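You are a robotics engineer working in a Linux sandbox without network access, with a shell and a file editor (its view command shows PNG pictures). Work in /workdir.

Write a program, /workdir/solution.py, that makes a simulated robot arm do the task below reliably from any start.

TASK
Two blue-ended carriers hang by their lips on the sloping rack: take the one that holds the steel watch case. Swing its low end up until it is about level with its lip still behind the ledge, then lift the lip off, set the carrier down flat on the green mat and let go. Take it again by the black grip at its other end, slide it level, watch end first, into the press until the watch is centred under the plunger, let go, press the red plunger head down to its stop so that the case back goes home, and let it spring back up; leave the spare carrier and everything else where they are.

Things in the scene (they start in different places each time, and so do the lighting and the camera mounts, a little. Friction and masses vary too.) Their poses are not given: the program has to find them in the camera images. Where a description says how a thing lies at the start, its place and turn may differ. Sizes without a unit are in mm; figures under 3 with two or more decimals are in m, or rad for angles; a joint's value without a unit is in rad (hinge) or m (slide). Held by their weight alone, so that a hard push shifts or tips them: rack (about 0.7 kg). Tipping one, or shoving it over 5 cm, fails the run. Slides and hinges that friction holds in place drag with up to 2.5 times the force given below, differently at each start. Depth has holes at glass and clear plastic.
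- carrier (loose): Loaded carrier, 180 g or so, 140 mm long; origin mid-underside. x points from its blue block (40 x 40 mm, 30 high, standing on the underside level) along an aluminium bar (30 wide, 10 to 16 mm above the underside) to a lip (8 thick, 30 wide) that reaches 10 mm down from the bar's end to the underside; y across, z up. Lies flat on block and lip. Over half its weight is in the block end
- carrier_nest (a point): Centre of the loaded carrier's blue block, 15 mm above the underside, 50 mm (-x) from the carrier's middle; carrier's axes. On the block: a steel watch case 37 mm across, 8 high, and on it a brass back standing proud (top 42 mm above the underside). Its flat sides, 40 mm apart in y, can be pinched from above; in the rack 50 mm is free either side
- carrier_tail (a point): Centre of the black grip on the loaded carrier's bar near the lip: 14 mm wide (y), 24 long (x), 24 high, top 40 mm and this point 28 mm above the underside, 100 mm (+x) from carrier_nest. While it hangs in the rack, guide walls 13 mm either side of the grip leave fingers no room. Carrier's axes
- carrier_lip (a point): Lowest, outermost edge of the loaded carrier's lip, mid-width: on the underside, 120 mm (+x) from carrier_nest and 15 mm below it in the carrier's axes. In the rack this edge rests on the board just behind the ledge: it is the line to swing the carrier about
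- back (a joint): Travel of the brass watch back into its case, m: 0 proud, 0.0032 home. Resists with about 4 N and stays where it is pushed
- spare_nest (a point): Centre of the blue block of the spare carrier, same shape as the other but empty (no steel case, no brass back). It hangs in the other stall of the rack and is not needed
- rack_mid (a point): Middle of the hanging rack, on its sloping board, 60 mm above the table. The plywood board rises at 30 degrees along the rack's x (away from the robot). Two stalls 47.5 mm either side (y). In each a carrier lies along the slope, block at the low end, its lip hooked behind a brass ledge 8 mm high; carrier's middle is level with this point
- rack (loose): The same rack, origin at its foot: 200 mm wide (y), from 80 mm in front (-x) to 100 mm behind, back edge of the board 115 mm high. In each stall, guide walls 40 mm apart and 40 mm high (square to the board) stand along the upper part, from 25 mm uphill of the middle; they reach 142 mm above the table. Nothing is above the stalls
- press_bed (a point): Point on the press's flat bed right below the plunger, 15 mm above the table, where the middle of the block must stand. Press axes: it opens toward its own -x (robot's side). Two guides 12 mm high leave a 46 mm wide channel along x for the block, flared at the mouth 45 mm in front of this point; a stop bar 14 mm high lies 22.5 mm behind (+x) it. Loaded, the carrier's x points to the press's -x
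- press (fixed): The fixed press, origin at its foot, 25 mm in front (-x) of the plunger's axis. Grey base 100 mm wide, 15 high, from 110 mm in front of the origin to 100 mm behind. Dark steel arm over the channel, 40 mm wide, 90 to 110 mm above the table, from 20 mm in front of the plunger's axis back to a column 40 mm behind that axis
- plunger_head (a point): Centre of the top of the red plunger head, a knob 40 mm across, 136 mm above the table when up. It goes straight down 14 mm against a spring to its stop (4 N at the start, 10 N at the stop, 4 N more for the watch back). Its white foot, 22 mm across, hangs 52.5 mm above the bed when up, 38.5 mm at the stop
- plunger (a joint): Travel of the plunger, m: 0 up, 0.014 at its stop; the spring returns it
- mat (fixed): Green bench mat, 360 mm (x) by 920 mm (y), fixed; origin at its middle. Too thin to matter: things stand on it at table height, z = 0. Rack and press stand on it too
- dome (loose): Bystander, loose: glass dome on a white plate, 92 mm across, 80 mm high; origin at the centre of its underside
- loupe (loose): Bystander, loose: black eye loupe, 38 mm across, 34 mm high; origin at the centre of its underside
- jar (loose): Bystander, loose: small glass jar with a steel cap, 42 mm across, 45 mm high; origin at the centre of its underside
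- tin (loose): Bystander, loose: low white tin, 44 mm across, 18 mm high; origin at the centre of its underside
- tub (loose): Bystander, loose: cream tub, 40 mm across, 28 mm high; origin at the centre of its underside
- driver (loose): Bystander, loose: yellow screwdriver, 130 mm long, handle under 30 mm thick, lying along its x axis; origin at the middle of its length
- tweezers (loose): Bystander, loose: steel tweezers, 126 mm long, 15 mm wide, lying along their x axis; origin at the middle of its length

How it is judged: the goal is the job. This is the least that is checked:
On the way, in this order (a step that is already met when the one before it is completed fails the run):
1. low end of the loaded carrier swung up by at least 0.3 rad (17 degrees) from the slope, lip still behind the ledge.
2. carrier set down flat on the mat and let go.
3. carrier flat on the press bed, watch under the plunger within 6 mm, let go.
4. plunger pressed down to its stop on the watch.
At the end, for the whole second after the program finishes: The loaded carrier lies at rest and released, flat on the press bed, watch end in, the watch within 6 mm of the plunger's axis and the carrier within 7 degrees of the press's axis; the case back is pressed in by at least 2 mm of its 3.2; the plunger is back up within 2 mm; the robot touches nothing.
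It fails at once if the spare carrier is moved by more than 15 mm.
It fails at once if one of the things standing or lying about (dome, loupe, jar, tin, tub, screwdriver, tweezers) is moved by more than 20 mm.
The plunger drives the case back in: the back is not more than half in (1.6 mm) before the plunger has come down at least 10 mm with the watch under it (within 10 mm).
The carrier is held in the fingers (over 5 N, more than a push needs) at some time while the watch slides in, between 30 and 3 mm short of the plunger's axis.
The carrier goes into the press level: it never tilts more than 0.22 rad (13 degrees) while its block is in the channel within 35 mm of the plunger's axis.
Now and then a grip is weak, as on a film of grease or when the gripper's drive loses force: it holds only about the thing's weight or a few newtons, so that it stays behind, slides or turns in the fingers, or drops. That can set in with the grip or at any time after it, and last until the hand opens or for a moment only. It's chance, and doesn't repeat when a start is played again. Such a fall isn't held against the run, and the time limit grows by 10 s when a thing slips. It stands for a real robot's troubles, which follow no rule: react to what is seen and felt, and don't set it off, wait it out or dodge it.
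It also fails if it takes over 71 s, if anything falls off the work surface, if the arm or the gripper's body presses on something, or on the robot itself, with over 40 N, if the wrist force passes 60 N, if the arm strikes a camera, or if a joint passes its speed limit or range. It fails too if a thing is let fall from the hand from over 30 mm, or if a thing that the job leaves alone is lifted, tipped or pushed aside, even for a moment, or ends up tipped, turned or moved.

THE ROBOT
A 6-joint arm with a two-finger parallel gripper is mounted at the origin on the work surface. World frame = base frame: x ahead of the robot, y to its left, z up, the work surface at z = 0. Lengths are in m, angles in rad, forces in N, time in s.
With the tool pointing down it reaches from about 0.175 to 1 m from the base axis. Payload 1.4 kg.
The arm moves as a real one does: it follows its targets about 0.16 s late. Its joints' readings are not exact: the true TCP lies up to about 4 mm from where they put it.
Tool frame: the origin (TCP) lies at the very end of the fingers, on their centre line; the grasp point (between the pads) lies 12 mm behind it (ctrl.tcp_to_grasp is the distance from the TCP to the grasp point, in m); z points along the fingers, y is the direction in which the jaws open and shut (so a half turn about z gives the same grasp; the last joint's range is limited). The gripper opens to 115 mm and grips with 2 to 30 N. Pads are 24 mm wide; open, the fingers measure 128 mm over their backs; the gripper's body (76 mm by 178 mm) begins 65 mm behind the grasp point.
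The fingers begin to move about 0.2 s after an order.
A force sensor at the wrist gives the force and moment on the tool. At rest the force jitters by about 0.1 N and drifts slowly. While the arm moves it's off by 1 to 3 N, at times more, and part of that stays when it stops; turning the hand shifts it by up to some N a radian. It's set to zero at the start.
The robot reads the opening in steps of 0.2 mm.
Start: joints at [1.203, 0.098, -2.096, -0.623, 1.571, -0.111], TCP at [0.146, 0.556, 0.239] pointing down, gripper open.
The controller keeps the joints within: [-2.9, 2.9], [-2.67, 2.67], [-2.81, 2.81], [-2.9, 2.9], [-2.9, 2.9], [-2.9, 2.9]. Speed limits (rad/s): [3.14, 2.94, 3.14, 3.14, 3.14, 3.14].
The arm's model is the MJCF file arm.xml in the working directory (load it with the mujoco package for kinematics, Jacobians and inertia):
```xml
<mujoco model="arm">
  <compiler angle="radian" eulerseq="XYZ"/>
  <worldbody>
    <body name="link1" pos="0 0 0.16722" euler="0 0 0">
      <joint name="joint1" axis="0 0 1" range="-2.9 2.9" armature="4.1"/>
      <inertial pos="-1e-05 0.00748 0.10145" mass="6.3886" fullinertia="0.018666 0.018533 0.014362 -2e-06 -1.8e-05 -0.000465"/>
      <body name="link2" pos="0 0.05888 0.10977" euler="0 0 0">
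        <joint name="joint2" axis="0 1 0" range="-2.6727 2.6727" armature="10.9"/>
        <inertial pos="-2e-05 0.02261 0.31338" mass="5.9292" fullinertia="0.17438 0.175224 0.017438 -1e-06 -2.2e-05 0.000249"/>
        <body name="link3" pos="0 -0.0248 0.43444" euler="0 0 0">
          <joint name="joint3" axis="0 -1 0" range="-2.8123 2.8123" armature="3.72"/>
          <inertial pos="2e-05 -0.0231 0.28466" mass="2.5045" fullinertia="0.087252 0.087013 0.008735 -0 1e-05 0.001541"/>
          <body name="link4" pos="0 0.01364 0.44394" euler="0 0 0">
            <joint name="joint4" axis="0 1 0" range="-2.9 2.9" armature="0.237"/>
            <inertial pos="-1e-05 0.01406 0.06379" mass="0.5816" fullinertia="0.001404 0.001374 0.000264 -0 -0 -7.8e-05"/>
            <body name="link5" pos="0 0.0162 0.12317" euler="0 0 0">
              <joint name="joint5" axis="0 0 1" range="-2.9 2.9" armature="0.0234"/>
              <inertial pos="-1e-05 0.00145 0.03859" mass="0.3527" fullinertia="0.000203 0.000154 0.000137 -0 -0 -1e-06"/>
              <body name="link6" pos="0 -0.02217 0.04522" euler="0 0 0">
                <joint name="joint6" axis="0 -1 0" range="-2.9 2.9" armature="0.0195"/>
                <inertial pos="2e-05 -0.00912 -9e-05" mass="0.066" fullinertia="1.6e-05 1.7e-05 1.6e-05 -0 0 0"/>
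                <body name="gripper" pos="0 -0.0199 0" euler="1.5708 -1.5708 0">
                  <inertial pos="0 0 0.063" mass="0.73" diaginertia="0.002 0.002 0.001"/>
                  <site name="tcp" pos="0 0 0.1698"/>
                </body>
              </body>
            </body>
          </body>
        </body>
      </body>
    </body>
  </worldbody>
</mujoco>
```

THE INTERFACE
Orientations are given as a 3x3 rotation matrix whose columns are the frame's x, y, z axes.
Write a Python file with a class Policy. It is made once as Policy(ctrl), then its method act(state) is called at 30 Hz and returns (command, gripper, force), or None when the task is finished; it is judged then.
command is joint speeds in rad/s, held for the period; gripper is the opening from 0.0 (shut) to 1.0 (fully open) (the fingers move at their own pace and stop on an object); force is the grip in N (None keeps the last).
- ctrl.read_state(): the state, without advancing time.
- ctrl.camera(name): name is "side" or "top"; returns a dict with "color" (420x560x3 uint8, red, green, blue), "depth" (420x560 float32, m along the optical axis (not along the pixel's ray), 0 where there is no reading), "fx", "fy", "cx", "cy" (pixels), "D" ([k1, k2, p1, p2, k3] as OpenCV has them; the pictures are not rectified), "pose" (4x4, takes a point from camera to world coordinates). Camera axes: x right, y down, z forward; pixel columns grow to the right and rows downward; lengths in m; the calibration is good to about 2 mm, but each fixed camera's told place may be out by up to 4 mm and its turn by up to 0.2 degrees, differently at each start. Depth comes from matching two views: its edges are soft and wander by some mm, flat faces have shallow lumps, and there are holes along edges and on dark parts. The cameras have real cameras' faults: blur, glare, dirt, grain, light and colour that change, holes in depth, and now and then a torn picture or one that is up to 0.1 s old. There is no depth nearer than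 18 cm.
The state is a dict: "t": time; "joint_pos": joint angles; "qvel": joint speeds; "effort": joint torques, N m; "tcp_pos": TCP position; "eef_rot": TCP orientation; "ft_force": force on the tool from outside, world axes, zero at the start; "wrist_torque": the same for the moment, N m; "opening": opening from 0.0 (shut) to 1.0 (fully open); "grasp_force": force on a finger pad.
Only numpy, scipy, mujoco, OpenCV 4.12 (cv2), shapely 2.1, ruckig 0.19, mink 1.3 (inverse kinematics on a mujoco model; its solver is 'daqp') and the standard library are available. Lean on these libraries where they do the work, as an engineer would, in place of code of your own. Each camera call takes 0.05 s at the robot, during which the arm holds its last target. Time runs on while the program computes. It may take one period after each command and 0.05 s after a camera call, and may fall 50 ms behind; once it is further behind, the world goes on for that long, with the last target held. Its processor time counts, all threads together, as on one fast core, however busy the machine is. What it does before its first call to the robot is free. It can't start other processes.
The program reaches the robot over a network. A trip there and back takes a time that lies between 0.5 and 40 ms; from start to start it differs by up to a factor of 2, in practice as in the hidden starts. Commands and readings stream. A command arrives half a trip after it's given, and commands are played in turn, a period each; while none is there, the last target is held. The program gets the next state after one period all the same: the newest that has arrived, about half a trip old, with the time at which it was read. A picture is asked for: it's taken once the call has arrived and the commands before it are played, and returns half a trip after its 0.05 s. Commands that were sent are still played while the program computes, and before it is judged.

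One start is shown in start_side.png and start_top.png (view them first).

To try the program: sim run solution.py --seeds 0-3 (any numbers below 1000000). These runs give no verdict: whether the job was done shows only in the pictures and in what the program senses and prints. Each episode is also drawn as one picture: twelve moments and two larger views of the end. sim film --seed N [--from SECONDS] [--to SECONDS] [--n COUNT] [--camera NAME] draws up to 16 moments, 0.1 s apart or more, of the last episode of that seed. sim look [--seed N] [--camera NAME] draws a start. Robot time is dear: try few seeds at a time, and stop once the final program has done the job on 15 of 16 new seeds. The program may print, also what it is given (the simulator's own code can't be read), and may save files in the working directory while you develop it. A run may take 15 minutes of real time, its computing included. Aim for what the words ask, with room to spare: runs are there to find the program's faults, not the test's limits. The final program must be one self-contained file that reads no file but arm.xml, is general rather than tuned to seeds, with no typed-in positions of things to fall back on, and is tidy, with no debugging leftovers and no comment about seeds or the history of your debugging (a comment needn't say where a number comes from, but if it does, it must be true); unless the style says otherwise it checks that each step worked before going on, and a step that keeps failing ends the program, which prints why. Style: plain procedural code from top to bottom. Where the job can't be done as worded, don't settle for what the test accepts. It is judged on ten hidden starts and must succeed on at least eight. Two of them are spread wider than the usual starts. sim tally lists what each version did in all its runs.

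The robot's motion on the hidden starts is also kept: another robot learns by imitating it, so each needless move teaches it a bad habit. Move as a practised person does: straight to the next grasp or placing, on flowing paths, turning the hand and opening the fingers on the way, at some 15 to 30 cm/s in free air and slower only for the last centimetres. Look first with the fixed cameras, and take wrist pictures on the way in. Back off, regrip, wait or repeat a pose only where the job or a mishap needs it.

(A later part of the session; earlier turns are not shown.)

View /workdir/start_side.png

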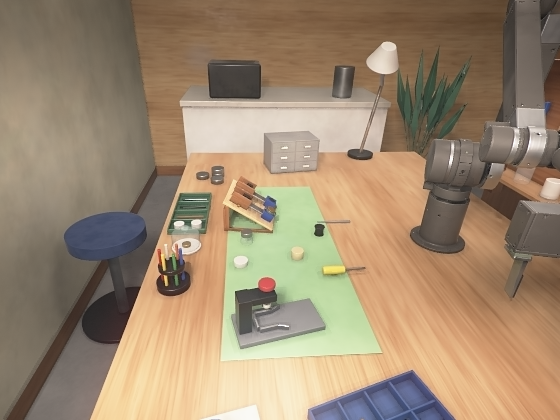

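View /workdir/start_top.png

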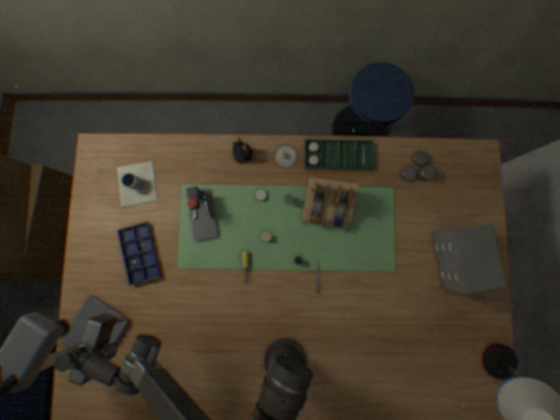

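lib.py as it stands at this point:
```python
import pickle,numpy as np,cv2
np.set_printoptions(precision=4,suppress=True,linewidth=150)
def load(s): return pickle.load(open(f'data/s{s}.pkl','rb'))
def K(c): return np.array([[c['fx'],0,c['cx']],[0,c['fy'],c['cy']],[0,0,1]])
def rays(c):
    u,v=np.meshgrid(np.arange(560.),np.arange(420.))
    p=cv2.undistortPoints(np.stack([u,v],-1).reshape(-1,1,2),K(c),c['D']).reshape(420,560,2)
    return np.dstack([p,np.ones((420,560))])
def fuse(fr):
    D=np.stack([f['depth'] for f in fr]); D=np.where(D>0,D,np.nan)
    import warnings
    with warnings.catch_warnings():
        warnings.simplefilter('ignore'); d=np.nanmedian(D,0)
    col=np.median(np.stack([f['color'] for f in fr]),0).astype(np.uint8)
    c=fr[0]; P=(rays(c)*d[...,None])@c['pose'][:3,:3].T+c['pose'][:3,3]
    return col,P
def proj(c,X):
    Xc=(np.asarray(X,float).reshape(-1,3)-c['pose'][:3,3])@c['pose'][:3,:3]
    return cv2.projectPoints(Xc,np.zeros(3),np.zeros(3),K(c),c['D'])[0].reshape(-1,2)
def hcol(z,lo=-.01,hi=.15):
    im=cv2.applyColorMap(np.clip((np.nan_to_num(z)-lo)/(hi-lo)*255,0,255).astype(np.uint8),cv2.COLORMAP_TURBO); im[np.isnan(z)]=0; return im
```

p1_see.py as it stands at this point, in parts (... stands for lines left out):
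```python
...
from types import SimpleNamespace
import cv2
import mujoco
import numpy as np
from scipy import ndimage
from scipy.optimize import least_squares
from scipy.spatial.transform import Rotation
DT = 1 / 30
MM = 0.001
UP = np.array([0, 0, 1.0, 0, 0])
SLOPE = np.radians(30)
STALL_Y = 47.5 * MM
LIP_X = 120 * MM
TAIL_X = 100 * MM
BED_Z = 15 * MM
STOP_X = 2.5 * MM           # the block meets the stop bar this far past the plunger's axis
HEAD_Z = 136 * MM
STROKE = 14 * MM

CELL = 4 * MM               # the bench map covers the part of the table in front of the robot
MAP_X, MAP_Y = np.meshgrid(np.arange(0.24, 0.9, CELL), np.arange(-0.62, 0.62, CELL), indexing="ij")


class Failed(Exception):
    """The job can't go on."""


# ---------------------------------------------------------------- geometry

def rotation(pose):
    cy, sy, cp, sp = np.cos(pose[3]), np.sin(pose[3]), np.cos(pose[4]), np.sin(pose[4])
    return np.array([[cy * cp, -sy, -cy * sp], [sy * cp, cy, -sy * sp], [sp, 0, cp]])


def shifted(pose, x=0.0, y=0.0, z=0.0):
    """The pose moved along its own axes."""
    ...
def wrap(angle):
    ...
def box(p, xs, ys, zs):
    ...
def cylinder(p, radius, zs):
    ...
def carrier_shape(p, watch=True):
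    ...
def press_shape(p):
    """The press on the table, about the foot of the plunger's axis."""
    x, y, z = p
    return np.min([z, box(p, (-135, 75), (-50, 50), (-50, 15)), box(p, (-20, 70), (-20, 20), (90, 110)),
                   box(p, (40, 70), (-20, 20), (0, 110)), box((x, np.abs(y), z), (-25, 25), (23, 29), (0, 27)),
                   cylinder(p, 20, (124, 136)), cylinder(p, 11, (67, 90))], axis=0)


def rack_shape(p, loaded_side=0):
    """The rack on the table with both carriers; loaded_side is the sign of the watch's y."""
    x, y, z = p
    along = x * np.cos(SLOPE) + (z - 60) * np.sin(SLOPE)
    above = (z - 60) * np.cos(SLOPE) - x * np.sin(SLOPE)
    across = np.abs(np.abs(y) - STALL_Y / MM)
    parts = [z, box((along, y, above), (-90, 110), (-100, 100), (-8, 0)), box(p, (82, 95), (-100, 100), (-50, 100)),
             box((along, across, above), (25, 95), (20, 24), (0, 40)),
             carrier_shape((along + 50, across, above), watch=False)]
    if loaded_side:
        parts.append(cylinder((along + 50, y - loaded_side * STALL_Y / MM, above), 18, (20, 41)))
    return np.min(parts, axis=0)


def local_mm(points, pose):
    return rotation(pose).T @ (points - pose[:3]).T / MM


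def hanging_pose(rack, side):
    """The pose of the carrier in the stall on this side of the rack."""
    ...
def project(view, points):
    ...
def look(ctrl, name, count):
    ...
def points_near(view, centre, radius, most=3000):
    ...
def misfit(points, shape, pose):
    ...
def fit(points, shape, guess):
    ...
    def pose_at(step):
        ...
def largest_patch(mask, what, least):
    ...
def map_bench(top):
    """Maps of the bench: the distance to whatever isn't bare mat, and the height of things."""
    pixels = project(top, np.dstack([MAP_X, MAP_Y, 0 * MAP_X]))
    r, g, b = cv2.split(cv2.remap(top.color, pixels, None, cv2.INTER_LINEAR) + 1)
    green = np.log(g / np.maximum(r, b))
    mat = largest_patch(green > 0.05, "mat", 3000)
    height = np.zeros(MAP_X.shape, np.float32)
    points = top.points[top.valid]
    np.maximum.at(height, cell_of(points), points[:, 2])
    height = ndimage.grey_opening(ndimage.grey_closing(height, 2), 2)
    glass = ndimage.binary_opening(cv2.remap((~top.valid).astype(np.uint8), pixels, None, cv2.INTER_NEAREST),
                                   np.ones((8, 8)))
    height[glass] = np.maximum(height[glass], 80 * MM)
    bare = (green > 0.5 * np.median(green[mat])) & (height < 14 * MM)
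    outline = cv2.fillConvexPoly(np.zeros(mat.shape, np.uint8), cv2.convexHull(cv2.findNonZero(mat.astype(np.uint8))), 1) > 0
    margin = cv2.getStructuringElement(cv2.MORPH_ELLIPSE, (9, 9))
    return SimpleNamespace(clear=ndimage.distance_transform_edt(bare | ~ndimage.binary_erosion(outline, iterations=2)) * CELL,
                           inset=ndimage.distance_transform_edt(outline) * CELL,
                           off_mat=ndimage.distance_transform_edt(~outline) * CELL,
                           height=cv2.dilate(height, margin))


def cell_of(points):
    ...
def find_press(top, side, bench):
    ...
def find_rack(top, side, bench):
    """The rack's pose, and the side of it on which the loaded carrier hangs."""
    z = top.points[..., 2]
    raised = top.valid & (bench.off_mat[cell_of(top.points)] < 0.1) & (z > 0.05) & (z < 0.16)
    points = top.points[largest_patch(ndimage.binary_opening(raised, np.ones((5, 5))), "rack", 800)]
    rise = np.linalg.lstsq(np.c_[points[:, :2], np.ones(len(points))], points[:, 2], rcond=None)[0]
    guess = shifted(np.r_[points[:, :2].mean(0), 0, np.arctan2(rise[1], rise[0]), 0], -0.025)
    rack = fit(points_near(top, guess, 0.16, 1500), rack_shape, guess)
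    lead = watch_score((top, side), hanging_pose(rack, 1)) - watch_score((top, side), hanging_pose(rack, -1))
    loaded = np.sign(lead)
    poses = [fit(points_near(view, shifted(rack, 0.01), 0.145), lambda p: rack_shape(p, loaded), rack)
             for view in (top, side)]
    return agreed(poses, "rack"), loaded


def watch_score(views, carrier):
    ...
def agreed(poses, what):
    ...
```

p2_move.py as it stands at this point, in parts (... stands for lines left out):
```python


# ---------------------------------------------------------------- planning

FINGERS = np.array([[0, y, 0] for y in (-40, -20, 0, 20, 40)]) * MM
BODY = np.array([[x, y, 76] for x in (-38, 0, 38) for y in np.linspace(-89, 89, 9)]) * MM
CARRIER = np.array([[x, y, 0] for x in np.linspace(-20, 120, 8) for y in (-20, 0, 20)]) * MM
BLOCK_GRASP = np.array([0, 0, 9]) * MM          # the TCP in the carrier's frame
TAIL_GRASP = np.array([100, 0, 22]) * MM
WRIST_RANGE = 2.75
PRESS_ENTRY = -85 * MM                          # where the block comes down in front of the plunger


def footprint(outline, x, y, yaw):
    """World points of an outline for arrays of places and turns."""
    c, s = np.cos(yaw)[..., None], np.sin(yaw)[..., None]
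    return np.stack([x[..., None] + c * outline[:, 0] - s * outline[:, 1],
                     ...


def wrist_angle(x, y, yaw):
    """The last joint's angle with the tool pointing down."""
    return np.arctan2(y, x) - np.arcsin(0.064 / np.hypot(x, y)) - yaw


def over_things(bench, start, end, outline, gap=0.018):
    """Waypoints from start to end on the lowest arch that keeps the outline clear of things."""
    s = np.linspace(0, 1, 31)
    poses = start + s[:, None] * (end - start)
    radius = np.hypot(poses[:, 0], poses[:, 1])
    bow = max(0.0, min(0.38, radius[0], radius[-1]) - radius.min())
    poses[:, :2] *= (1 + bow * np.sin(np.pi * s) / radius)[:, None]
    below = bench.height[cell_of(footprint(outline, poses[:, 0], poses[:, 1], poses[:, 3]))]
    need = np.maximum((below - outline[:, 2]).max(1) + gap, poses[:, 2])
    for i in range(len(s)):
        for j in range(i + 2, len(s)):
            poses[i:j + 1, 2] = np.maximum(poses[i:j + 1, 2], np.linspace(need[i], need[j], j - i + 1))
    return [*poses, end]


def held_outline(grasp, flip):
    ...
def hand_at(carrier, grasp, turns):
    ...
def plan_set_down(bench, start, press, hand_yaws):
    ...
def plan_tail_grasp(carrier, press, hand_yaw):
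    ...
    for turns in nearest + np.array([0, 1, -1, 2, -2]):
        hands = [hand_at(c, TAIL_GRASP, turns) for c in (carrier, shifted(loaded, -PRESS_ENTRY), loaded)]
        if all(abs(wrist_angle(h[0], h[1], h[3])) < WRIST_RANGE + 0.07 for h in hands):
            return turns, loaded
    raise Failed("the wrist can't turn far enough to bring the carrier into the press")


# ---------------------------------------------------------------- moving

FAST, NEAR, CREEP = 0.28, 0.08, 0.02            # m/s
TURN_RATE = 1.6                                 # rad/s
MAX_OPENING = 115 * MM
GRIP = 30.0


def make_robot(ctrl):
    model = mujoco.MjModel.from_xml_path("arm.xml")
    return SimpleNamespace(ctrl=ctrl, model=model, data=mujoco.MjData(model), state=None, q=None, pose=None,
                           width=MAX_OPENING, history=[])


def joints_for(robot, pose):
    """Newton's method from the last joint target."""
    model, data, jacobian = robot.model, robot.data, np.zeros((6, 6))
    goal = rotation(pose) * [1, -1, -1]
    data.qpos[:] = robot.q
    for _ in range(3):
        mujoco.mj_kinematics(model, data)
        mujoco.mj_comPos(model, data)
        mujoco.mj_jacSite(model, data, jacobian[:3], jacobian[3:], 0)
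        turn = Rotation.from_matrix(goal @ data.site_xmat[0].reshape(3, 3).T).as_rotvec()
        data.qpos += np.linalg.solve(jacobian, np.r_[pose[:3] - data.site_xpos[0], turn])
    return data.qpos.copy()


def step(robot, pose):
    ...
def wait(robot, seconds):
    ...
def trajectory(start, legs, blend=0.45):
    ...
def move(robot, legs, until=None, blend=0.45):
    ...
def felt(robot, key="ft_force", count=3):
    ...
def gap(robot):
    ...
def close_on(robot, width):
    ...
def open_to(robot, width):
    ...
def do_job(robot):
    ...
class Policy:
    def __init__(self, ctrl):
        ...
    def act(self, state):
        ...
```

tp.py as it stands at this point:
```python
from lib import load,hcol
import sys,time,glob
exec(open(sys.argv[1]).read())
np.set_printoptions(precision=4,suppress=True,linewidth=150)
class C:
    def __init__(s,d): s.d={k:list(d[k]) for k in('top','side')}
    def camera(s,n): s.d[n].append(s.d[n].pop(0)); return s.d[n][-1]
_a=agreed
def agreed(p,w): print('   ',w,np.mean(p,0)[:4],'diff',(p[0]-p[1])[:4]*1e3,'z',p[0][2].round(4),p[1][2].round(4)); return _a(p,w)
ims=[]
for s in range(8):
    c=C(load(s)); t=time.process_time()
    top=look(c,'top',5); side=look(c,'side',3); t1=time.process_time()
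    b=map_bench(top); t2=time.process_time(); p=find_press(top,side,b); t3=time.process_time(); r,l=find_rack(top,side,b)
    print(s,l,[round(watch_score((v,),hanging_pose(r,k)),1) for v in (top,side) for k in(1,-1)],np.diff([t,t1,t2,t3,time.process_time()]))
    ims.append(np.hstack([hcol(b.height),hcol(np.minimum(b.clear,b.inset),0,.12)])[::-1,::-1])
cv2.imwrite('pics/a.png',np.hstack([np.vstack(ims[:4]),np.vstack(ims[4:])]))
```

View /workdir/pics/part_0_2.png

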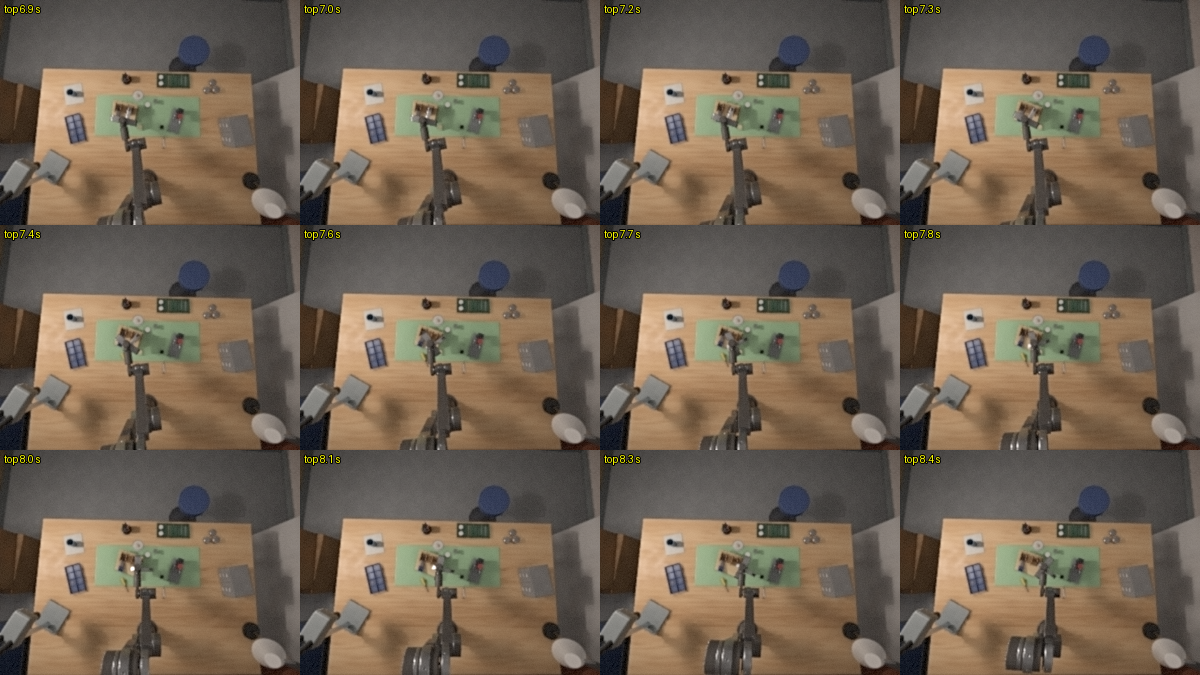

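```bash
cd /workdir; python - <<'E'
s=open('p1_see.py').read()
a=s.index('def rack_shape'); b=s.index('def local_mm')
s=s[:a]+'''def rack_shape(p, empty_sides=(1, -1), loaded_sides=()):
    """The rack on the table, with carriers in the stalls on the given sides (signs of y)."""
    x, y, z = p
    along = x * np.cos(SLOPE) + (z - 60) * np.sin(SLOPE)
    above = (z - 60) * np.cos(SLOPE) - x * np.sin(SLOPE)
    across = np.abs(np.abs(y) - STALL_Y / MM)
    parts = [z, box((along, y, above), (-90, 110), (-100, 100), (-8, 0)),
             box((along, across, above), (25, 95), (20, 24), (0, 40)), box(p, (82, 95), (-100, 100), (-50, 100))]
    parts += [carrier_shape((along + 50, y - side * STALL_Y / MM, above), side in loaded_sides)
              for side in (*empty_sides, *loaded_sides)]
    return np.min(parts, axis=0)


'''+s[b:]
s=s.replace("lambda p: rack_shape(p, loaded), rack)","lambda p: rack_shape(p, [-loaded], [loaded]), rack)")
s=s.replace("""    loaded = np.sign(lead)
""","""    if abs(lead) < 1:
        raise Failed("can't tell which carrier holds the watch")
    loaded = np.sign(lead)
""")
s=s.replace('''class Failed(Exception):
    """The job can't go on."""
''','''class Failed(Exception):
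    """The job can't go on."""


class Mishap(Exception):
    """A step went wrong in a way that another try may mend."""
''')
s=s.replace("""    margin = cv2.getStructuringElement(cv2.MORPH_ELLIPSE, (9, 9))
""","").replace("height=cv2.dilate(height, margin))","height=height)").replace("green > 0.5 * np.median","green > 0.6 * np.median")
s=s.replace('''"""Maps of the bench: the distance to whatever isn't bare mat, and the height of things."""''','''"""Maps of the distance to things on the mat, to its edge from in and outside, and of height."""''')
s+='''

def survey(ctrl):
    """Find the rack, the loaded carrier and the press, and map what stands about."""
    top, side = look(ctrl, "top", 5), look(ctrl, "side", 3)
    scene = map_bench(top)
    scene.first_views = top, side
    scene.press = find_press(top, side, scene)
    scene.rack, scene.loaded_side = find_rack(top, side, scene)
    scene.hanging = hanging_pose(scene.rack, scene.loaded_side)

    # Depth blurs thin and small parts away, so the rack and the press are drawn in from their sizes.
    cells = np.c_[MAP_X.ravel(), MAP_Y.ravel(), np.zeros(MAP_X.size)]
    x, y, _ = local_mm(cells, scene.rack)
    rack = np.minimum(109 + x * np.tan(SLOPE), 142) * ((x > -85) & (x < 100) & (np.abs(y) < 100))
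    x, y, _ = local_mm(cells, scene.press)
    press = np.select([np.hypot(x, y) < 20, (x > -20) & (x < 70) & (np.abs(y) < 20),
                       (x > -45) & (x < 30) & (np.abs(y) < 38), (x > -135) & (x < 75) & (np.abs(y) < 50)],
                      [136, 110, 29, 15])
    height = np.maximum(scene.height, np.maximum(rack, press).reshape(MAP_X.shape) * MM)
    scene.height = cv2.dilate(height, cv2.getStructuringElement(cv2.MORPH_ELLIPSE, (9, 9)))
    return scene


def tail_is_up(ctrl, carrier):
    """Whether the black grip is seen at the height that it has with the carrier in this pose."""
    tops = []
    for name in ("top", "side"):
        view = look(ctrl, name, 1)
        x, y, z = local_mm(view.points[view.valid], carrier)
        heights = z[(np.abs(x - TAIL_X / MM) < 18) & (np.abs(y) < 14) & (z > -20) & (z < 55)]
        if len(heights) >= 10:
            tops.append(np.percentile(heights, 90))
    print('TOPS', tops)
    return not tops or max(tops) > 27


def find_carrier(ctrl, scene):
    """The loaded carrier's pose after a mishap, from what stands out over the scene first seen."""
    views = look(ctrl, "top", 5), look(ctrl, "side", 3)
    spare = [-scene.loaded_side]
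    rack = np.mean([fit(points_near(view, scene.rack, 0.15), lambda p: rack_shape(p, spare), scene.rack)
                    for view in views], axis=0) * [1, 1, 0, 1, 0]
    scene.hanging = hanging_pose(rack, scene.loaded_side)
    for view, first in zip(views, scene.first_views):
        view.valid &= first.valid & (view.points[..., 2] < 0.17)
        view.rise = np.where(view.valid, view.points[..., 2] - first.points[..., 2], 0) / MM
        p = local_mm(view.points[view.valid], rack)
        at_rack = (np.abs(p[0]) < 120) & (np.abs(p[1]) < 120)
        rise = view.rise[view.valid]
        rise[at_rack] = np.minimum(rack_shape(p[:, at_rack], spare), np.where(
            np.abs(p[1, at_rack] - scene.loaded_side * STALL_Y / MM) < 35, np.inf, np.abs(rise[at_rack])))
        view.rise[view.valid] = rise
    new = ndimage.binary_opening(ndimage.uniform_filter(views[0].rise, 3) > 8, np.ones((2, 2)))
    patch = new & views[0].valid & largest_patch(ndimage.binary_dilation(new, iterations=5), "carrier", 300)
    seen = views[0].points[patch]
    middle = np.r_[(seen[:, :2].min(0) + seen[:, :2].max(0)) / 2, np.median(seen[:, 2])]
    near = [view.valid & (np.linalg.norm(view.points - middle, axis=-1) < 0.11) for view in views]
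    points = np.vstack([view.points[mask] for view, mask in zip(views, near)])
    rise = np.abs(np.concatenate([view.rise[mask] for view, mask in zip(views, near)]))
    keep = (rise > 5) | (np.arange(len(rise)) % 3 == 0)
    points, rise = points[keep], rise[keep]
    axis = np.linalg.svd(seen - seen.mean(0), full_matrices=False)[2][0]
    scale = np.array([MM, MM, MM, 0.01, 0.01])
    guesses = [scene.hanging] if np.hypot(*(middle - rack[:3])[:2]) < 0.12 else []
    for x, y, z in (axis, -axis):
        for pitch in (0, np.arcsin(z)):
            guesses.append(shifted(np.r_[middle, np.arctan2(y, x), pitch], -0.05, 0, -0.022))
    fits = [least_squares(lambda s: np.minimum(carrier_shape(local_mm(points, guess + s * scale)), rise), np.zeros(5),
                          loss="cauchy", f_scale=4.0, ftol=1e-3, max_nfev=20) for guess in guesses]
    best = np.argmin([result.cost for result in fits])
    carrier = guesses[best] + fits[best].x * scale
    print('FOUND', carrier, [round(f.cost) for f in fits], watch_score(views, carrier))
    if watch_score(views, carrier) < 0:
        raise Failed("the carrier doesn't lie watch side up")
    return carrier
'''
open('p1_see.py','w').write(s)

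s=open('p2_move.py').read()
a=s.index('def over_things'); b=s.index('# ---------------------------------------------------------------- moving')
s=s[:a]+'''def over_things(scene, start, end, outline, speed):
    """Legs from start to end on the lowest arch that keeps the outline clear of things."""
    s = np.linspace(0, 1, 31)
    poses = start + s[:, None] * (end - start)
    radius = np.hypot(poses[:, 0], poses[:, 1])
    bow = max(0.0, min(0.38, radius[0], radius[-1]) - radius.min())     # round the robot's own base
    poses[:, :2] *= (1 + bow * np.sin(np.pi * s) / radius)[:, None]
    below = scene.height[cell_of(footprint(outline, poses[:, 0], poses[:, 1], poses[:, 3]))]
    need = np.maximum((below - outline[:, 2]).max(1) + CLEARANCE, poses[:, 2])
    for i in range(len(s)):
        for j in range(i + 2, len(s)):
            poses[i:j + 1, 2] = np.maximum(poses[i:j + 1, 2], np.linspace(need[i], need[j], j - i + 1))
    return [(pose, speed) for pose in (*poses, end)]


def held_outline(grasp, turns):
    """Hand and carrier about the TCP."""
    return np.vstack([HAND, (CARRIER - grasp) * [(-1) ** (turns % 2), 1, 1]])


def hand_at(carrier, grasp, turns):
    """The TCP's pose for a grasp of the carrier, the hand turned by so many half turns."""
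    pose = shifted(carrier, *grasp)
    return np.r_[pose[:3], pose[3] + turns * np.pi, -pose[4] if turns % 2 else pose[4]]


def carrier_in(hand, grasp, turns):
    """The carrier's pose for a pose of the TCP."""
    return shifted(np.r_[hand[:3], hand[3] - turns * np.pi, -hand[4] if turns % 2 else hand[4]], *-grasp)


def plan_set_down(scene, start, grasp, hand_yaw):
    """The hand's half turns at the start, and the free place on the mat, that make the least travel."""
    space = np.minimum(scene.clear, scene.inset + 0.015)
    x, y, turn = np.meshgrid(MAP_X[::3, 0], MAP_Y[0, ::3], np.radians(np.arange(-225, 226, 15)))
    keep = space[cell_of(np.stack([x, y], axis=-1))] > 0.046
    x, y, yaw = x[keep], y[keep], start[3] + turn[keep]
    room = space[cell_of(footprint(np.c_[np.linspace(0, 0.105, 6), np.zeros(6)], x, y, yaw))].min(1)
    x, y, yaw, room = (a[room > 0.046] for a in (x, y, yaw, room))
    body = np.vstack([BODY + [d, 0, 0] for d in (0, TAIL_X / 2, TAIL_X)])
    headroom = scene.height[cell_of(footprint(body, x, y, yaw))].max(1) < 0.07
    held, tail = np.moveaxis(footprint(np.array([grasp, TAIL_GRASP]), x, y, yaw), 0, -1)
    entry, home = shifted(scene.press, PRESS_ENTRY - TAIL_X), shifted(scene.press, -TAIL_X)
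    second_turn = wrap(scene.press[3] + np.pi - yaw)
    travel = (np.hypot(x - start[0], y - start[1]) + 1.5 * np.hypot(tail[0] - entry[0], tail[1] - entry[1])
              + 0.08 * np.abs(yaw - start[3]) + 0.12 * np.abs(second_turn) + 12 * np.maximum(0.072 - room, 0))
    best = np.inf, None, None
    for turns in range(-2, 3):
        first = hand_at(start, grasp, turns)
        if abs(wrist_angle(first[0], first[1], first[3])) > WRIST_RANGE - 0.1:
            continue
        for regrasp in (0, -1, 1):
            down, up = yaw + turns * np.pi, yaw + (turns + regrasp) * np.pi
            wrist = np.abs([wrist_angle(*held, down), wrist_angle(*tail, up), wrist_angle(*entry[:2], up + second_turn),
                            wrist_angle(*home[:2], up + second_turn)]).max(0)
            cost = np.where(headroom & (wrist < WRIST_RANGE),
                            travel + 0.04 * abs(first[3] - hand_yaw) + 0.8 * abs(regrasp), np.inf)
            if cost.min(initial=np.inf) < best[0]:
                k = cost.argmin()
                best = cost[k], turns, np.array([x[k], y[k], 0, yaw[k], 0])
    if best[1] is None:
        raise Failed("there is no free place on the mat")
    return best[1:]


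def plan_loading(carrier, press, hand_yaw):
    """The hand's half turns for the tail grasp, and the carrier's pose in the press."""
    loaded = np.r_[press[:2], BED_Z, carrier[3] + wrap(press[3] + np.pi - carrier[3]), 0]
    for turns in sorted(range(-4, 5), key=lambda k: abs(carrier[3] + k * np.pi - hand_yaw)):
        hands = [hand_at(c, TAIL_GRASP, turns) for c in (carrier, shifted(loaded, -PRESS_ENTRY), loaded)]
        if all(abs(wrist_angle(h[0], h[1], h[3])) < WRIST_RANGE + 0.07 for h in hands):
            return turns, loaded
    raise Failed("the wrist can't turn far enough to bring the carrier into the press")


def hangs(scene, carrier):
    return np.linalg.norm(carrier[:3] - scene.hanging[:3]) < 0.015 and abs(carrier[4] - SLOPE) < 0.15


def lies_on_mat(scene, carrier):
    ends = np.array([carrier, shifted(carrier, LIP_X)])
    return np.abs(ends[:, 2]).max() < 7 * MM and scene.inset[cell_of(ends)].min() > 0.01


def lies_on_bed(scene, carrier):
    """Whether the carrier is on the press's bed, lined up with the channel."""
    x, y, z = local_mm(carrier[None, :3], scene.press)[:, 0]
    return (-125 < x < 30 and abs(y) < 12 and abs(z - BED_Z / MM) < 7 and abs(carrier[4]) < 0.07
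            and abs(wrap(carrier[3] + np.pi - scene.press[3])) < 0.15)


def free_grasp(scene, carrier):
    """The end by which a fallen carrier can be taken without the hand touching anything."""
    for grasp in (TAIL_GRASP, BLOCK_GRASP):
        hand = hand_at(carrier, grasp, 0)
        body = hand[:3] + BODY @ rotation(hand).T
        along, across, _ = local_mm(hand[None, :3], scene.rack)[:, 0]
        between_walls = grasp is TAIL_GRASP and -20 < along < 100 and abs(across) < 90
        if not between_walls and (body[:, 2] > scene.height[cell_of(body)]).all():
            return grasp
    raise Failed("the carrier lies where the hand can't take it")


'''+s[b:]
s=s.replace('''CARRIER = np''','''HAND = np.vstack([FINGERS, BODY])
CARRIER = np''').replace("WRIST_RANGE = 2.75","WRIST_RANGE = 2.75\nCLEARANCE = 22 * MM").replace("-85 * MM   ","-92 * MM   ")
a=s.index('FAST, NEAR, CREEP'); b=s.index('def joints_for')
s=s[:a]+'''FAST, STEADY, NEAR, CREEP = 0.28, 0.18, 0.08, 0.016     # m/s
TURN_RATE = 1.5                                         # rad/s
MAX_OPENING = 115 * MM
BLOCK_WIDTH, TAIL_WIDTH = 40 * MM, 14 * MM
FIRM, LOOSE = 30.0, 8.0                                 # N


def make_robot(ctrl):
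    """q and pose are the last targets; held is the width of what the fingers should be holding."""
    model = mujoco.MjModel.from_xml_path("arm.xml")
    return SimpleNamespace(ctrl=ctrl, model=model, data=mujoco.MjData(model), history=[], q=None, pose=None,
                           width=MAX_OPENING, grip=FIRM, held=None)


'''+s[b:]
a=s.index('def step(')
s=s[:a]+'''def felt(robot, count=3, ago=0):
    """Mean force in world axes, and mean moment in the hand's axes, over some periods."""
    states = robot.history[-count - ago:][:count]
    return (np.mean([s["ft_force"] for s in states], axis=0),
            np.mean([s["eef_rot"].T @ s["wrist_torque"] for s in states], axis=0))


def gap(robot):
    return robot.history[-1]["opening"] * MAX_OPENING


def reached(robot):
    """The target pose, moved to where the TCP has got."""
    return np.r_[robot.history[-1]["tcp_pos"], robot.pose[3:]]


def step(robot, pose):
    """Command a TCP pose for one period, and watch the grip on what is held."""
    speeds = (joints_for(robot, pose) - robot.q) / DT
    speeds /= max(1.0, np.abs(speeds).max() / 2.6)
    robot.q, robot.pose = robot.q + speeds * DT, np.array(pose)
    yield speeds, robot.width / MAX_OPENING, robot.grip
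    if robot.held and (abs(gap(robot) - robot.held) > 2 * MM
                       or max(s["grasp_force"] for s in robot.history[-2:]) < FIRM / 3):
        raise Mishap("the grip gave way")


def wait(robot, seconds):
    for _ in range(round(seconds / DT)):
        yield from step(robot, robot.pose)


def trajectory(start, legs, blend=0.45):
    """Poses, one per period, through legs of (pose, speed), with corners and ends smoothed."""
    poses = np.array([start] + [pose for pose, _ in legs])
    moves = np.diff(poses, axis=0)
    spans = np.maximum(np.linalg.norm(moves[:, :3], axis=1) / [speed for _, speed in legs],
                       np.abs(moves[:, 3:]).max(1) / TURN_RATE)
    times = np.r_[0, np.cumsum(spans + 1e-6)]
    window = np.hanning(2 * round(blend / DT / 2) + 3)[1:-1]
    ticks = np.arange(1 - len(window), times[-1] / DT + len(window)) * DT
    return np.array([np.convolve(np.interp(ticks, times, column), window / window.sum(), "valid")
                     for column in poses.T]).T[1:]


def move(robot, legs, until=None, blend=0.45):
    """Follow the legs; returns True if until(robot) came true and ended the move early."""
    for pose in trajectory(robot.pose, legs, blend):
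        yield from step(robot, pose)
        if until and until(robot):
            return True
    return False


def bumped(robot):
    return np.linalg.norm(felt(robot, 2)[0] - felt(robot, 10, 12)[0]) > 10


def landed(robot):
    return felt(robot, 2)[0][2] - felt(robot, 10, 8)[0][2] > 3.5


def reach(robot, scene, target, width):
    """Bring the fingers, opened to this width, round the carrier."""
    robot.width, robot.grip = width, FIRM
    x, y, _ = local_mm(robot.pose[None, :3], target)[:, 0]
    if abs(x) < 120 and abs(y) < 5 and abs(robot.pose[3] - target[3]) < 0.1:
        legs = [(target, STEADY if abs(x) > 40 else NEAR)]
    else:
        rise = robot.pose + max(0, 0.07 - robot.pose[2]) * UP
        legs = [(rise, STEADY), *over_things(scene, rise, shifted(target, z=0.05 + 0.1 * abs(target[4])), HAND, FAST),
                (shifted(target, z=0.03), STEADY), (target, NEAR)]
    if (yield from move(robot, legs, bumped)):
        raise Mishap("the hand bumped into something")


def grasp_part(robot, width):
    """Shut the fingers on a part of this width."""
    for _ in range(3):
        robot.width = 0.0
        for _ in range(30):
            yield from step(robot, robot.pose)
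            if min(s["grasp_force"] for s in robot.history[-2:]) > FIRM * 2 / 3:
                break
        if abs(gap(robot) - width) > 2.5 * MM:
            raise Mishap("the fingers missed")
        if robot.history[-1]["grasp_force"] > FIRM * 2 / 3:
            robot.held = gap(robot)
            return
        yield from let_go(robot)
    raise Failed("the gripper has no force")


def let_go(robot, by=20 * MM):
    before = gap(robot)
    robot.held, robot.width = None, before + by
    for _ in range(45):
        yield from step(robot, robot.pose)
        if gap(robot) > before + by / 3:
            return
    raise Failed("the gripper doesn't open")


def ease_off(robot):
    """Take back the target's lead over the arm after a touch."""
    yield from move(robot, [(reached(robot), NEAR)], blend=0.07)


# ---------------------------------------------------------------- the steps of the job

def unhook(robot, scene, turns):
    """Swing the carrier level about its lip, then lift the lip off."""
    lip = shifted(scene.hanging, LIP_X)
    swing = [robot.pose]
    for s in np.linspace(0, 1, 13)[1:]:
        eased = shifted(lip, 1.5 * MM * s, 0, 2 * MM * min(1, 6 * s))      # lets the lip ride lightly
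        swing.append(hand_at(shifted(np.r_[eased[:4], SLOPE * (1 - s)], -LIP_X), BLOCK_GRASP, turns))
    lifted = swing[-1] + 0.03 * UP
    try:
        yield from move(robot, [(pose, 0.06) for pose in swing[1:]] + [(swing[-1] + 0.002 * UP, 0.01), (lifted, NEAR)],
                        blend=0.55)
        yield from wait(robot, 0.1)
        mark(robot, 'check')
        if not tail_is_up(robot.ctrl, carrier_in(reached(robot), BLOCK_GRASP, turns)):
            raise Mishap("the lip stayed behind")
    except Mishap:
        robot.held, robot.grip = None, LOOSE
        if gap(robot) > BLOCK_WIDTH - 5 * MM:
            way_back = [(pose, 0.06) for pose in swing[::-1] if pose[2] < robot.pose[2]]
            if way_back and (yield from move(robot, way_back, bumped)):
                yield from ease_off(robot)
        raise


def set_down(robot, scene, first_legs, spot, grasp, turns):
    """Carry the carrier to the spot, lower it until it touches and let go."""
    down = hand_at(spot, grasp, turns)
    legs = [*first_legs, *over_things(scene, first_legs[-1][0], down + 0.035 * UP, held_outline(grasp, turns), FAST),
            (down + 0.009 * UP, 0.1), (down - 0.012 * UP, CREEP)]
    free = felt(robot, 5)[1]

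    def touched(robot):
        low = reached(robot)[2] < down[2] + 0.012
        if not low and np.abs(felt(robot, 2)[1] - free).max() > 0.25:
            raise Mishap("the carrier turned in the fingers or struck something")
        return low and landed(robot)

    try:
        if not (yield from move(robot, legs, touched)):
            raise Mishap("the carrier didn't touch the mat")
    except Mishap:
        if grasp is BLOCK_GRASP and gap(robot) > BLOCK_WIDTH - 5 * MM and robot.pose[2] > down[2] + 0.015:
            yield from lay_down(robot, scene, spot, turns)
        raise
    mark(robot, 'ease')
    yield from ease_off(robot)
    yield from let_go(robot)


def lay_down(robot, scene, spot, turns):
    """Lay a carrier that dangles by its block on the spot, pivoting on its lip as a ladder does."""
    robot.held = None
    down, lip = hand_at(spot, BLOCK_GRASP, turns), shifted(spot, LIP_X)
    arc = [np.r_[shifted(np.r_[lip[:4], -tilt], -LIP_X, 0, 0.02)[:3], down[3:]] - 0.011 * UP
           for tilt in np.radians(np.arange(75, 0, -7.5))]
    dangling = np.vstack([HAND, [[x, 0, 0.01 - np.sqrt(0.125 ** 2 - x ** 2)]
                                 for x in (-1) ** (turns % 2) * np.linspace(0, 0.12, 7)]])
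    yield from move(robot, over_things(scene, robot.pose, arc[0] + 0.02 * UP, dangling, STEADY),
                    lambda robot: gap(robot) < TAIL_WIDTH, 0.6)
    if gap(robot) > TAIL_WIDTH:
        robot.grip = LOOSE
        yield from move(robot, [(pose, NEAR) for pose in arc[:-1]] + [(arc[-1], 0.04)], bumped)


def bring_to_mat(robot, scene, carrier):
    """Take the carrier off the rack, or from where it fell, and set it on the mat; returns its pose."""
    hanging = hangs(scene, carrier)
    carrier = scene.hanging if hanging else carrier
    grasp = BLOCK_GRASP if hanging else free_grasp(scene, carrier)
    width = BLOCK_WIDTH if grasp is BLOCK_GRASP else TAIL_WIDTH
    turns, spot = plan_set_down(scene, carrier, grasp, robot.pose[3])
    print('press', scene.press, 'rack', scene.rack, scene.loaded_side, 'turns', turns, 'spot', spot)
    mark(robot, 'reach')
    yield from reach(robot, scene, hand_at(carrier, grasp, turns), width + 0.03)
    mark(robot, 'grasp')
    yield from grasp_part(robot, width)
    mark(robot, 'swing')
    if hanging:
        yield from unhook(robot, scene, turns)
        out = np.r_[rotation(scene.rack) @ [-0.035, 0, 0.032], 0, 0]        # stays between the guide walls
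    else:
        yield from move(robot, [((robot.pose + (0.03 + LIP_X * abs(carrier[4])) * UP) * [1, 1, 1, 1, 0], NEAR)])
        yield from wait(robot, 0.3)
        out = 0.01 * UP
    mark(robot, 'carry')
    yield from set_down(robot, scene, [(robot.pose + out, 0.12)], spot, grasp, turns)
    return spot


def load_press(robot, scene, carrier):
    """Take the carrier by its tail, slide it in to the stop bar, centre it and let go."""
    on_bed = lies_on_bed(scene, carrier)
    carrier = np.r_[carrier[:2], BED_Z if on_bed else 0, carrier[3], 0]
    turns, loaded = plan_loading(carrier, scene.press, robot.pose[3])
    sign = (-1) ** (turns % 2)
    forward, left, _ = rotation(scene.press).T
    mark(robot, 'totail')
    yield from reach(robot, scene, hand_at(carrier, TAIL_GRASP, turns), max(robot.width, TAIL_WIDTH + 0.026))
    empty = felt(robot, 8)[1]
    mark(robot, 'grasp')
    yield from grasp_part(robot, TAIL_WIDTH)
    mark(robot, 'load')

    def lane(x, height=3.5 * MM):
        return hand_at(shifted(loaded, -x, 0, height), TAIL_GRASP, turns)

    def depth():
        return (reached(robot) - lane(0))[:3] @ forward

    if on_bed:
        legs = [(robot.pose + 3.5 * MM * UP, 0.03)]
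    else:
        lifted = robot.pose + 0.03 * UP
        legs = [(lifted, 0.1), *over_things(scene, lifted, lane(PRESS_ENTRY, 0.022), held_outline(TAIL_GRASP, turns), STEADY),
                (lane(PRESS_ENTRY + 0.005), NEAR)]
    legs += [(lane(-0.012), 0.055)] * (not on_bed or depth() < -0.015) + [(lane(0.026), CREEP)]

    # The moment at the wrist tells whether the block's weight is in the hand, and which guide it rubs.
    aside = np.zeros(5)
    for tick, pose in enumerate(trajectory(robot.pose, legs)):
        yield from step(robot, pose + aside)
        moment = felt(robot)[1] - empty
        if tick > 18 and sign * moment[1] < 0.05:
            raise Mishap("the block sank")
        in_channel = depth() > -0.075 and np.abs(pose - lane(depth()))[2:].max() < 0.004
        if in_channel:
            rub = np.sign(moment[2]) * max(abs(moment[2]) - 0.07, 0)
            aside[:3] -= left * np.clip(0.03 * rub, -0.02, 0.02) * DT
            if depth() > -0.02 and sign * moment[1] > 0.75 + 1.2 * abs(moment[2]):
                break
        if bumped(robot):
            raise Mishap("the carrier struck something")
    else:
        raise Mishap("the carrier didn't reach the stop bar")
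    print('STOP', depth(), aside)
    mark(robot, 'seat')
    centred = np.r_[reached(robot)[:2] - STOP_X * forward[:2], lane(0, -0.5 * MM)[2:]]
    yield from move(robot, [(centred, 0.04)], blend=0.15)
    yield from wait(robot, 0.1)
    yield from let_go(robot)


def recover(robot, scene):
    """Put down what is still in the fingers, and return the carrier's pose."""
    mark(robot, 'recover')
    robot.held, robot.grip = None, LOOSE
    yield from wait(robot, 0.2)
    holding = robot.width == 0 and gap(robot) > TAIL_WIDTH - 3 * MM
    if holding and np.linalg.norm(robot.pose[:3] - shifted(scene.hanging, *BLOCK_GRASP)[:3]) < 0.015:
        yield from let_go(robot, 0.03)
        return scene.hanging
    if holding and abs(robot.pose[4]) < 0.1 and scene.off_rack(robot.pose):
        floor = np.r_[robot.pose[:2], 0.004, robot.pose[3:]]
        if (yield from move(robot, [(floor, 0.03)], landed, 0.2)):
            yield from ease_off(robot)
    by_tail = holding and abs(gap(robot) - TAIL_WIDTH) < 2 * MM
    if robot.width == 0:
        yield from let_go(robot, 0.026)
    carrier = carrier_in(robot.pose, TAIL_GRASP, round((robot.pose[3] - scene.press[3]) / np.pi) - 1)
    if by_tail and lies_on_bed(scene, carrier):
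        return carrier
    bearing = np.arctan2(robot.pose[1], robot.pose[0])
    yaw = np.clip(robot.pose[3], bearing - 2.5, bearing + 2.2)
    aside = np.array([0.28 * np.cos(bearing), 0.28 * np.sin(bearing), 0.22, yaw, 0])
    clear = shifted(robot.pose, z=0.07)
    yield from move(robot, [(clear, STEADY), *over_things(scene, clear, aside, HAND, FAST)])
    yield from wait(robot, 0.1)
    return find_carrier(robot.ctrl, scene)


def press_plunger(robot, scene):
    """Push the head down to its stop with the shut fingers, and let it spring back."""
    mark(robot, 'tohead')
    head = np.r_[scene.press[:2], HEAD_Z, robot.pose[3:]]
    corner = np.r_[shifted(scene.press, -0.065)[:2], HEAD_Z + 0.025, head[3:]]
    clear = robot.pose + 0.045 * UP
    legs = [(clear, STEADY), (corner, FAST), (head + 0.028 * UP, STEADY), (head + 0.009 * UP, NEAR),
            (head - 0.02 * UP, 0.02)]
    for pose in trajectory(robot.pose, legs):
        if pose[2] > clear[2]:
            robot.width = 0.0
        yield from step(robot, pose)
        zero = felt(robot, 8, 4)[0][2]
        if pose[2] < HEAD_Z + 0.006 and np.hypot(*(pose - head)[:2]) < MM and felt(robot, 2)[0][2] - zero > 2.2:
            break
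    else:
        raise Failed("the fingers didn't find the plunger head")
    mark(robot, 'press')
    top = robot.history[-2]["tcp_pos"][2]

    # The force climbs gently with the spring, steps up at the case back and soars at the stop.
    spring = seating = None
    while True:
        speed = np.clip(3.5 * (robot.pose[2] - top + STROKE + MM), 0.004, 0.02)
        yield from step(robot, robot.pose - speed * DT * UP)
        travel, force = top - reached(robot)[2], felt(robot, 2)[0][2] - zero
        if travel < STROKE - 5 * MM:
            spring = force
        elif travel < STROKE - 1.7 * MM:
            seating = force
        at_stop = seating is not None and travel >= STROKE - 1.7 * MM and force > seating + 5
        if at_stop or force > 30 or travel > STROKE + 6 * MM:
            break
    print('PRESS', top, travel, spring, seating, force)
    mark(robot, 'up')
    yield from wait(robot, 0.1)
    followed = -1.0
    for pose in trajectory(robot.pose, [(np.r_[head[:2], top + 0.002, head[3:]], 0.03), (head + 0.04 * UP, 0.1)], 0.3):
        yield from step(robot, pose)
        if felt(robot, 2)[0][2] - zero > 1.5 and reached(robot)[2] < top + MM:
            followed = reached(robot)[2] - top
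    print('FOLLOWED', followed)
    if not at_stop:
        raise Failed("the plunger didn't reach its stop")
    if seating - spring < 2.5:
        raise Failed("the case back wasn't felt going home")
    if followed < -4 * MM:
        raise Failed("the plunger wasn't felt springing back")


def do_job(robot):
    scene = survey(robot.ctrl)
    scene.off_rack = lambda p: np.abs(local_mm(p[None, :3], scene.rack)[:2]).max() > 100
    carrier = scene.hanging
    for tries_left in range(4, -1, -1):
        try:
            if not (lies_on_mat(scene, carrier) or lies_on_bed(scene, carrier)):
                carrier = yield from bring_to_mat(robot, scene, carrier)
            yield from load_press(robot, scene, carrier)
            break
        except Mishap as mishap:
            print("Mishap:", mishap)
            carrier = yield from recover(robot, scene)
            if not tries_left:
                raise Failed(f"too many mishaps, the last: {mishap}")
    yield from press_plunger(robot, scene)
    print("Done: the case back is home.")


class Policy:
    def __init__(self, ctrl):
        self.robot = make_robot(ctrl)
        self.job = do_job(self.robot)

    def act(self, state):
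        robot = self.robot
        robot.history.append(state)
        if robot.q is None:
            axis = state["eef_rot"][:, 0]
            robot.q = np.array(state["joint_pos"])
            robot.pose = np.r_[state["tcp_pos"], np.arctan2(axis[1], axis[0]), 0]
        try:
            return next(self.job, None)
        except Failed as reason:
            print("Stopped:", reason)
            return None
'''
open('p2_move.py','w').write(s)
E
cat > tplan.py <<'E'
from lib import load,hcol
import sys,time
exec(open('p1_see.py').read()+open('p2_move.py').read())
np.set_printoptions(precision=3,suppress=True,linewidth=150)
class C:
    def __init__(s,d): s.d={k:list(d[k]) for k in('top','side')}
    def camera(s,n): s.d[n].append(s.d[n].pop(0)); return s.d[n][-1]
ims=[]
for s in range(8):
    c=C(load(s)); t=time.process_time(); sc=survey(c); t1=time.process_time()
    turns,spot=plan_set_down(sc,sc.hanging,BLOCK_GRASP,1.314); t2=time.process_time()
    k,loaded=plan_loading(spot,sc.press,spot[3]+turns*np.pi)
    print(s,turns,k,spot,loaded[3].round(2),round(t1-t,2),round(t2-t1,2))
    im=hcol(sc.height); im[(np.minimum(sc.clear,sc.inset)==0)&(sc.height<.02)]//=2; im=cv2.resize(im,None,fx=2,fy=2)
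    for p in (sc.hanging,spot,shifted(loaded,-PRESS_ENTRY)):
        f=footprint(CARRIER,*[np.array(p[i]) for i in (0,1,3)]); i,j=cell_of(f)
        for a,b in zip(i,j): cv2.circle(im,(int(2*b),int(2*a)),2,(255,255,255),-1)
        i,j=cell_of(p[:3]); cv2.circle(im,(int(2*j),int(2*i)),7,(255,0,255),-1)
    ims.append(im[::-1,::-1])
    try: print(hangs(sc,find_carrier(c,sc)),sc.hanging)
    except Failed as e: print(e)
cv2.imwrite('pics/a.png',np.hstack([np.vstack(ims[:4]),np.vstack(ims[4:])]))
E
OMP_NUM_THREADS=1 python tplan.py
```

View /workdir/pics/a.png

```text
0 0 0 [ 0.516 -0.224  0.    -2.601  0.   ] -2.99 0.44 0.07
FOUND [ 0.533  0.343  0.033 -0.239  0.538] [8399, 10376, 10377, 8400, 8402] 3.773667007462003
True [ 0.53   0.344  0.035 -0.224  0.524]
1 0 0 [0.48  0.208 0.    2.328 0.   ] 3.1 0.36 0.08
FOUND [ 0.457 -0.271  0.033  0.252  0.538] [4213, 5035, 5135, 4216, 4213] 1.9830071150145934
True [ 0.459 -0.27   0.035  0.215  0.524]
2 0 0 [ 0.516 -0.008  0.    -2.826  0.   ] -3.4 0.32 0.03
FOUND [ 0.492  0.167  0.032 -0.178  0.558] [4578, 6141, 6233, 4576, 4576] 4.577881426280143
True [ 0.491  0.172  0.035 -0.248  0.524]
3 0 0 [0.528 0.016 0.    1.617 0.   ] 2.94 0.31 0.03
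FOUND [ 0.424 -0.198  0.032  0.048  0.544] [6332, 7326, 7329, 6333, 6331] 3.4857659352729002
True [ 0.426 -0.198  0.035  0.046  0.524]
4 0 1 [ 0.576  0.016  0.    -2.046  0.   ] -3.34 0.38 0.06
FOUND [ 0.602  0.143  0.033 -0.155  0.533] [6043, 7195, 7177, 6039, 6041] 5.263484412798382
True [ 0.601  0.147  0.035 -0.237  0.524]
5 0 0 [ 0.54  -0.068  0.    -1.78   0.   ] -3.19 0.35 0.04
FOUND [ 0.529  0.244  0.033 -0.224  0.544] [5875, 7853, 7789, 5879, 5875] 3.5271758904173636
True [ 0.529  0.245  0.035 -0.225  0.524]
6 0 0 [ 0.516 -0.212  0.    -2.867  0.   ] -3.33 0.35 0.02
FOUND [ 0.457  0.32   0.032 -0.288  0.581] [8795, 11114, 11304, 8795, 8795] 4.591756941417306
True [ 0.454  0.317  0.035 -0.23   0.524]
7 -1 -1 [0.54  0.028 0.    1.96  0.   ] 3.34 0.34 0.07
FOUND [ 0.489 -0.292  0.03  -0.133  0.592] [5710, 6921, 6935, 5710, 5711] 3.0811670333453094
True [ 0.487 -0.289  0.035 -0.149  0.524]
```

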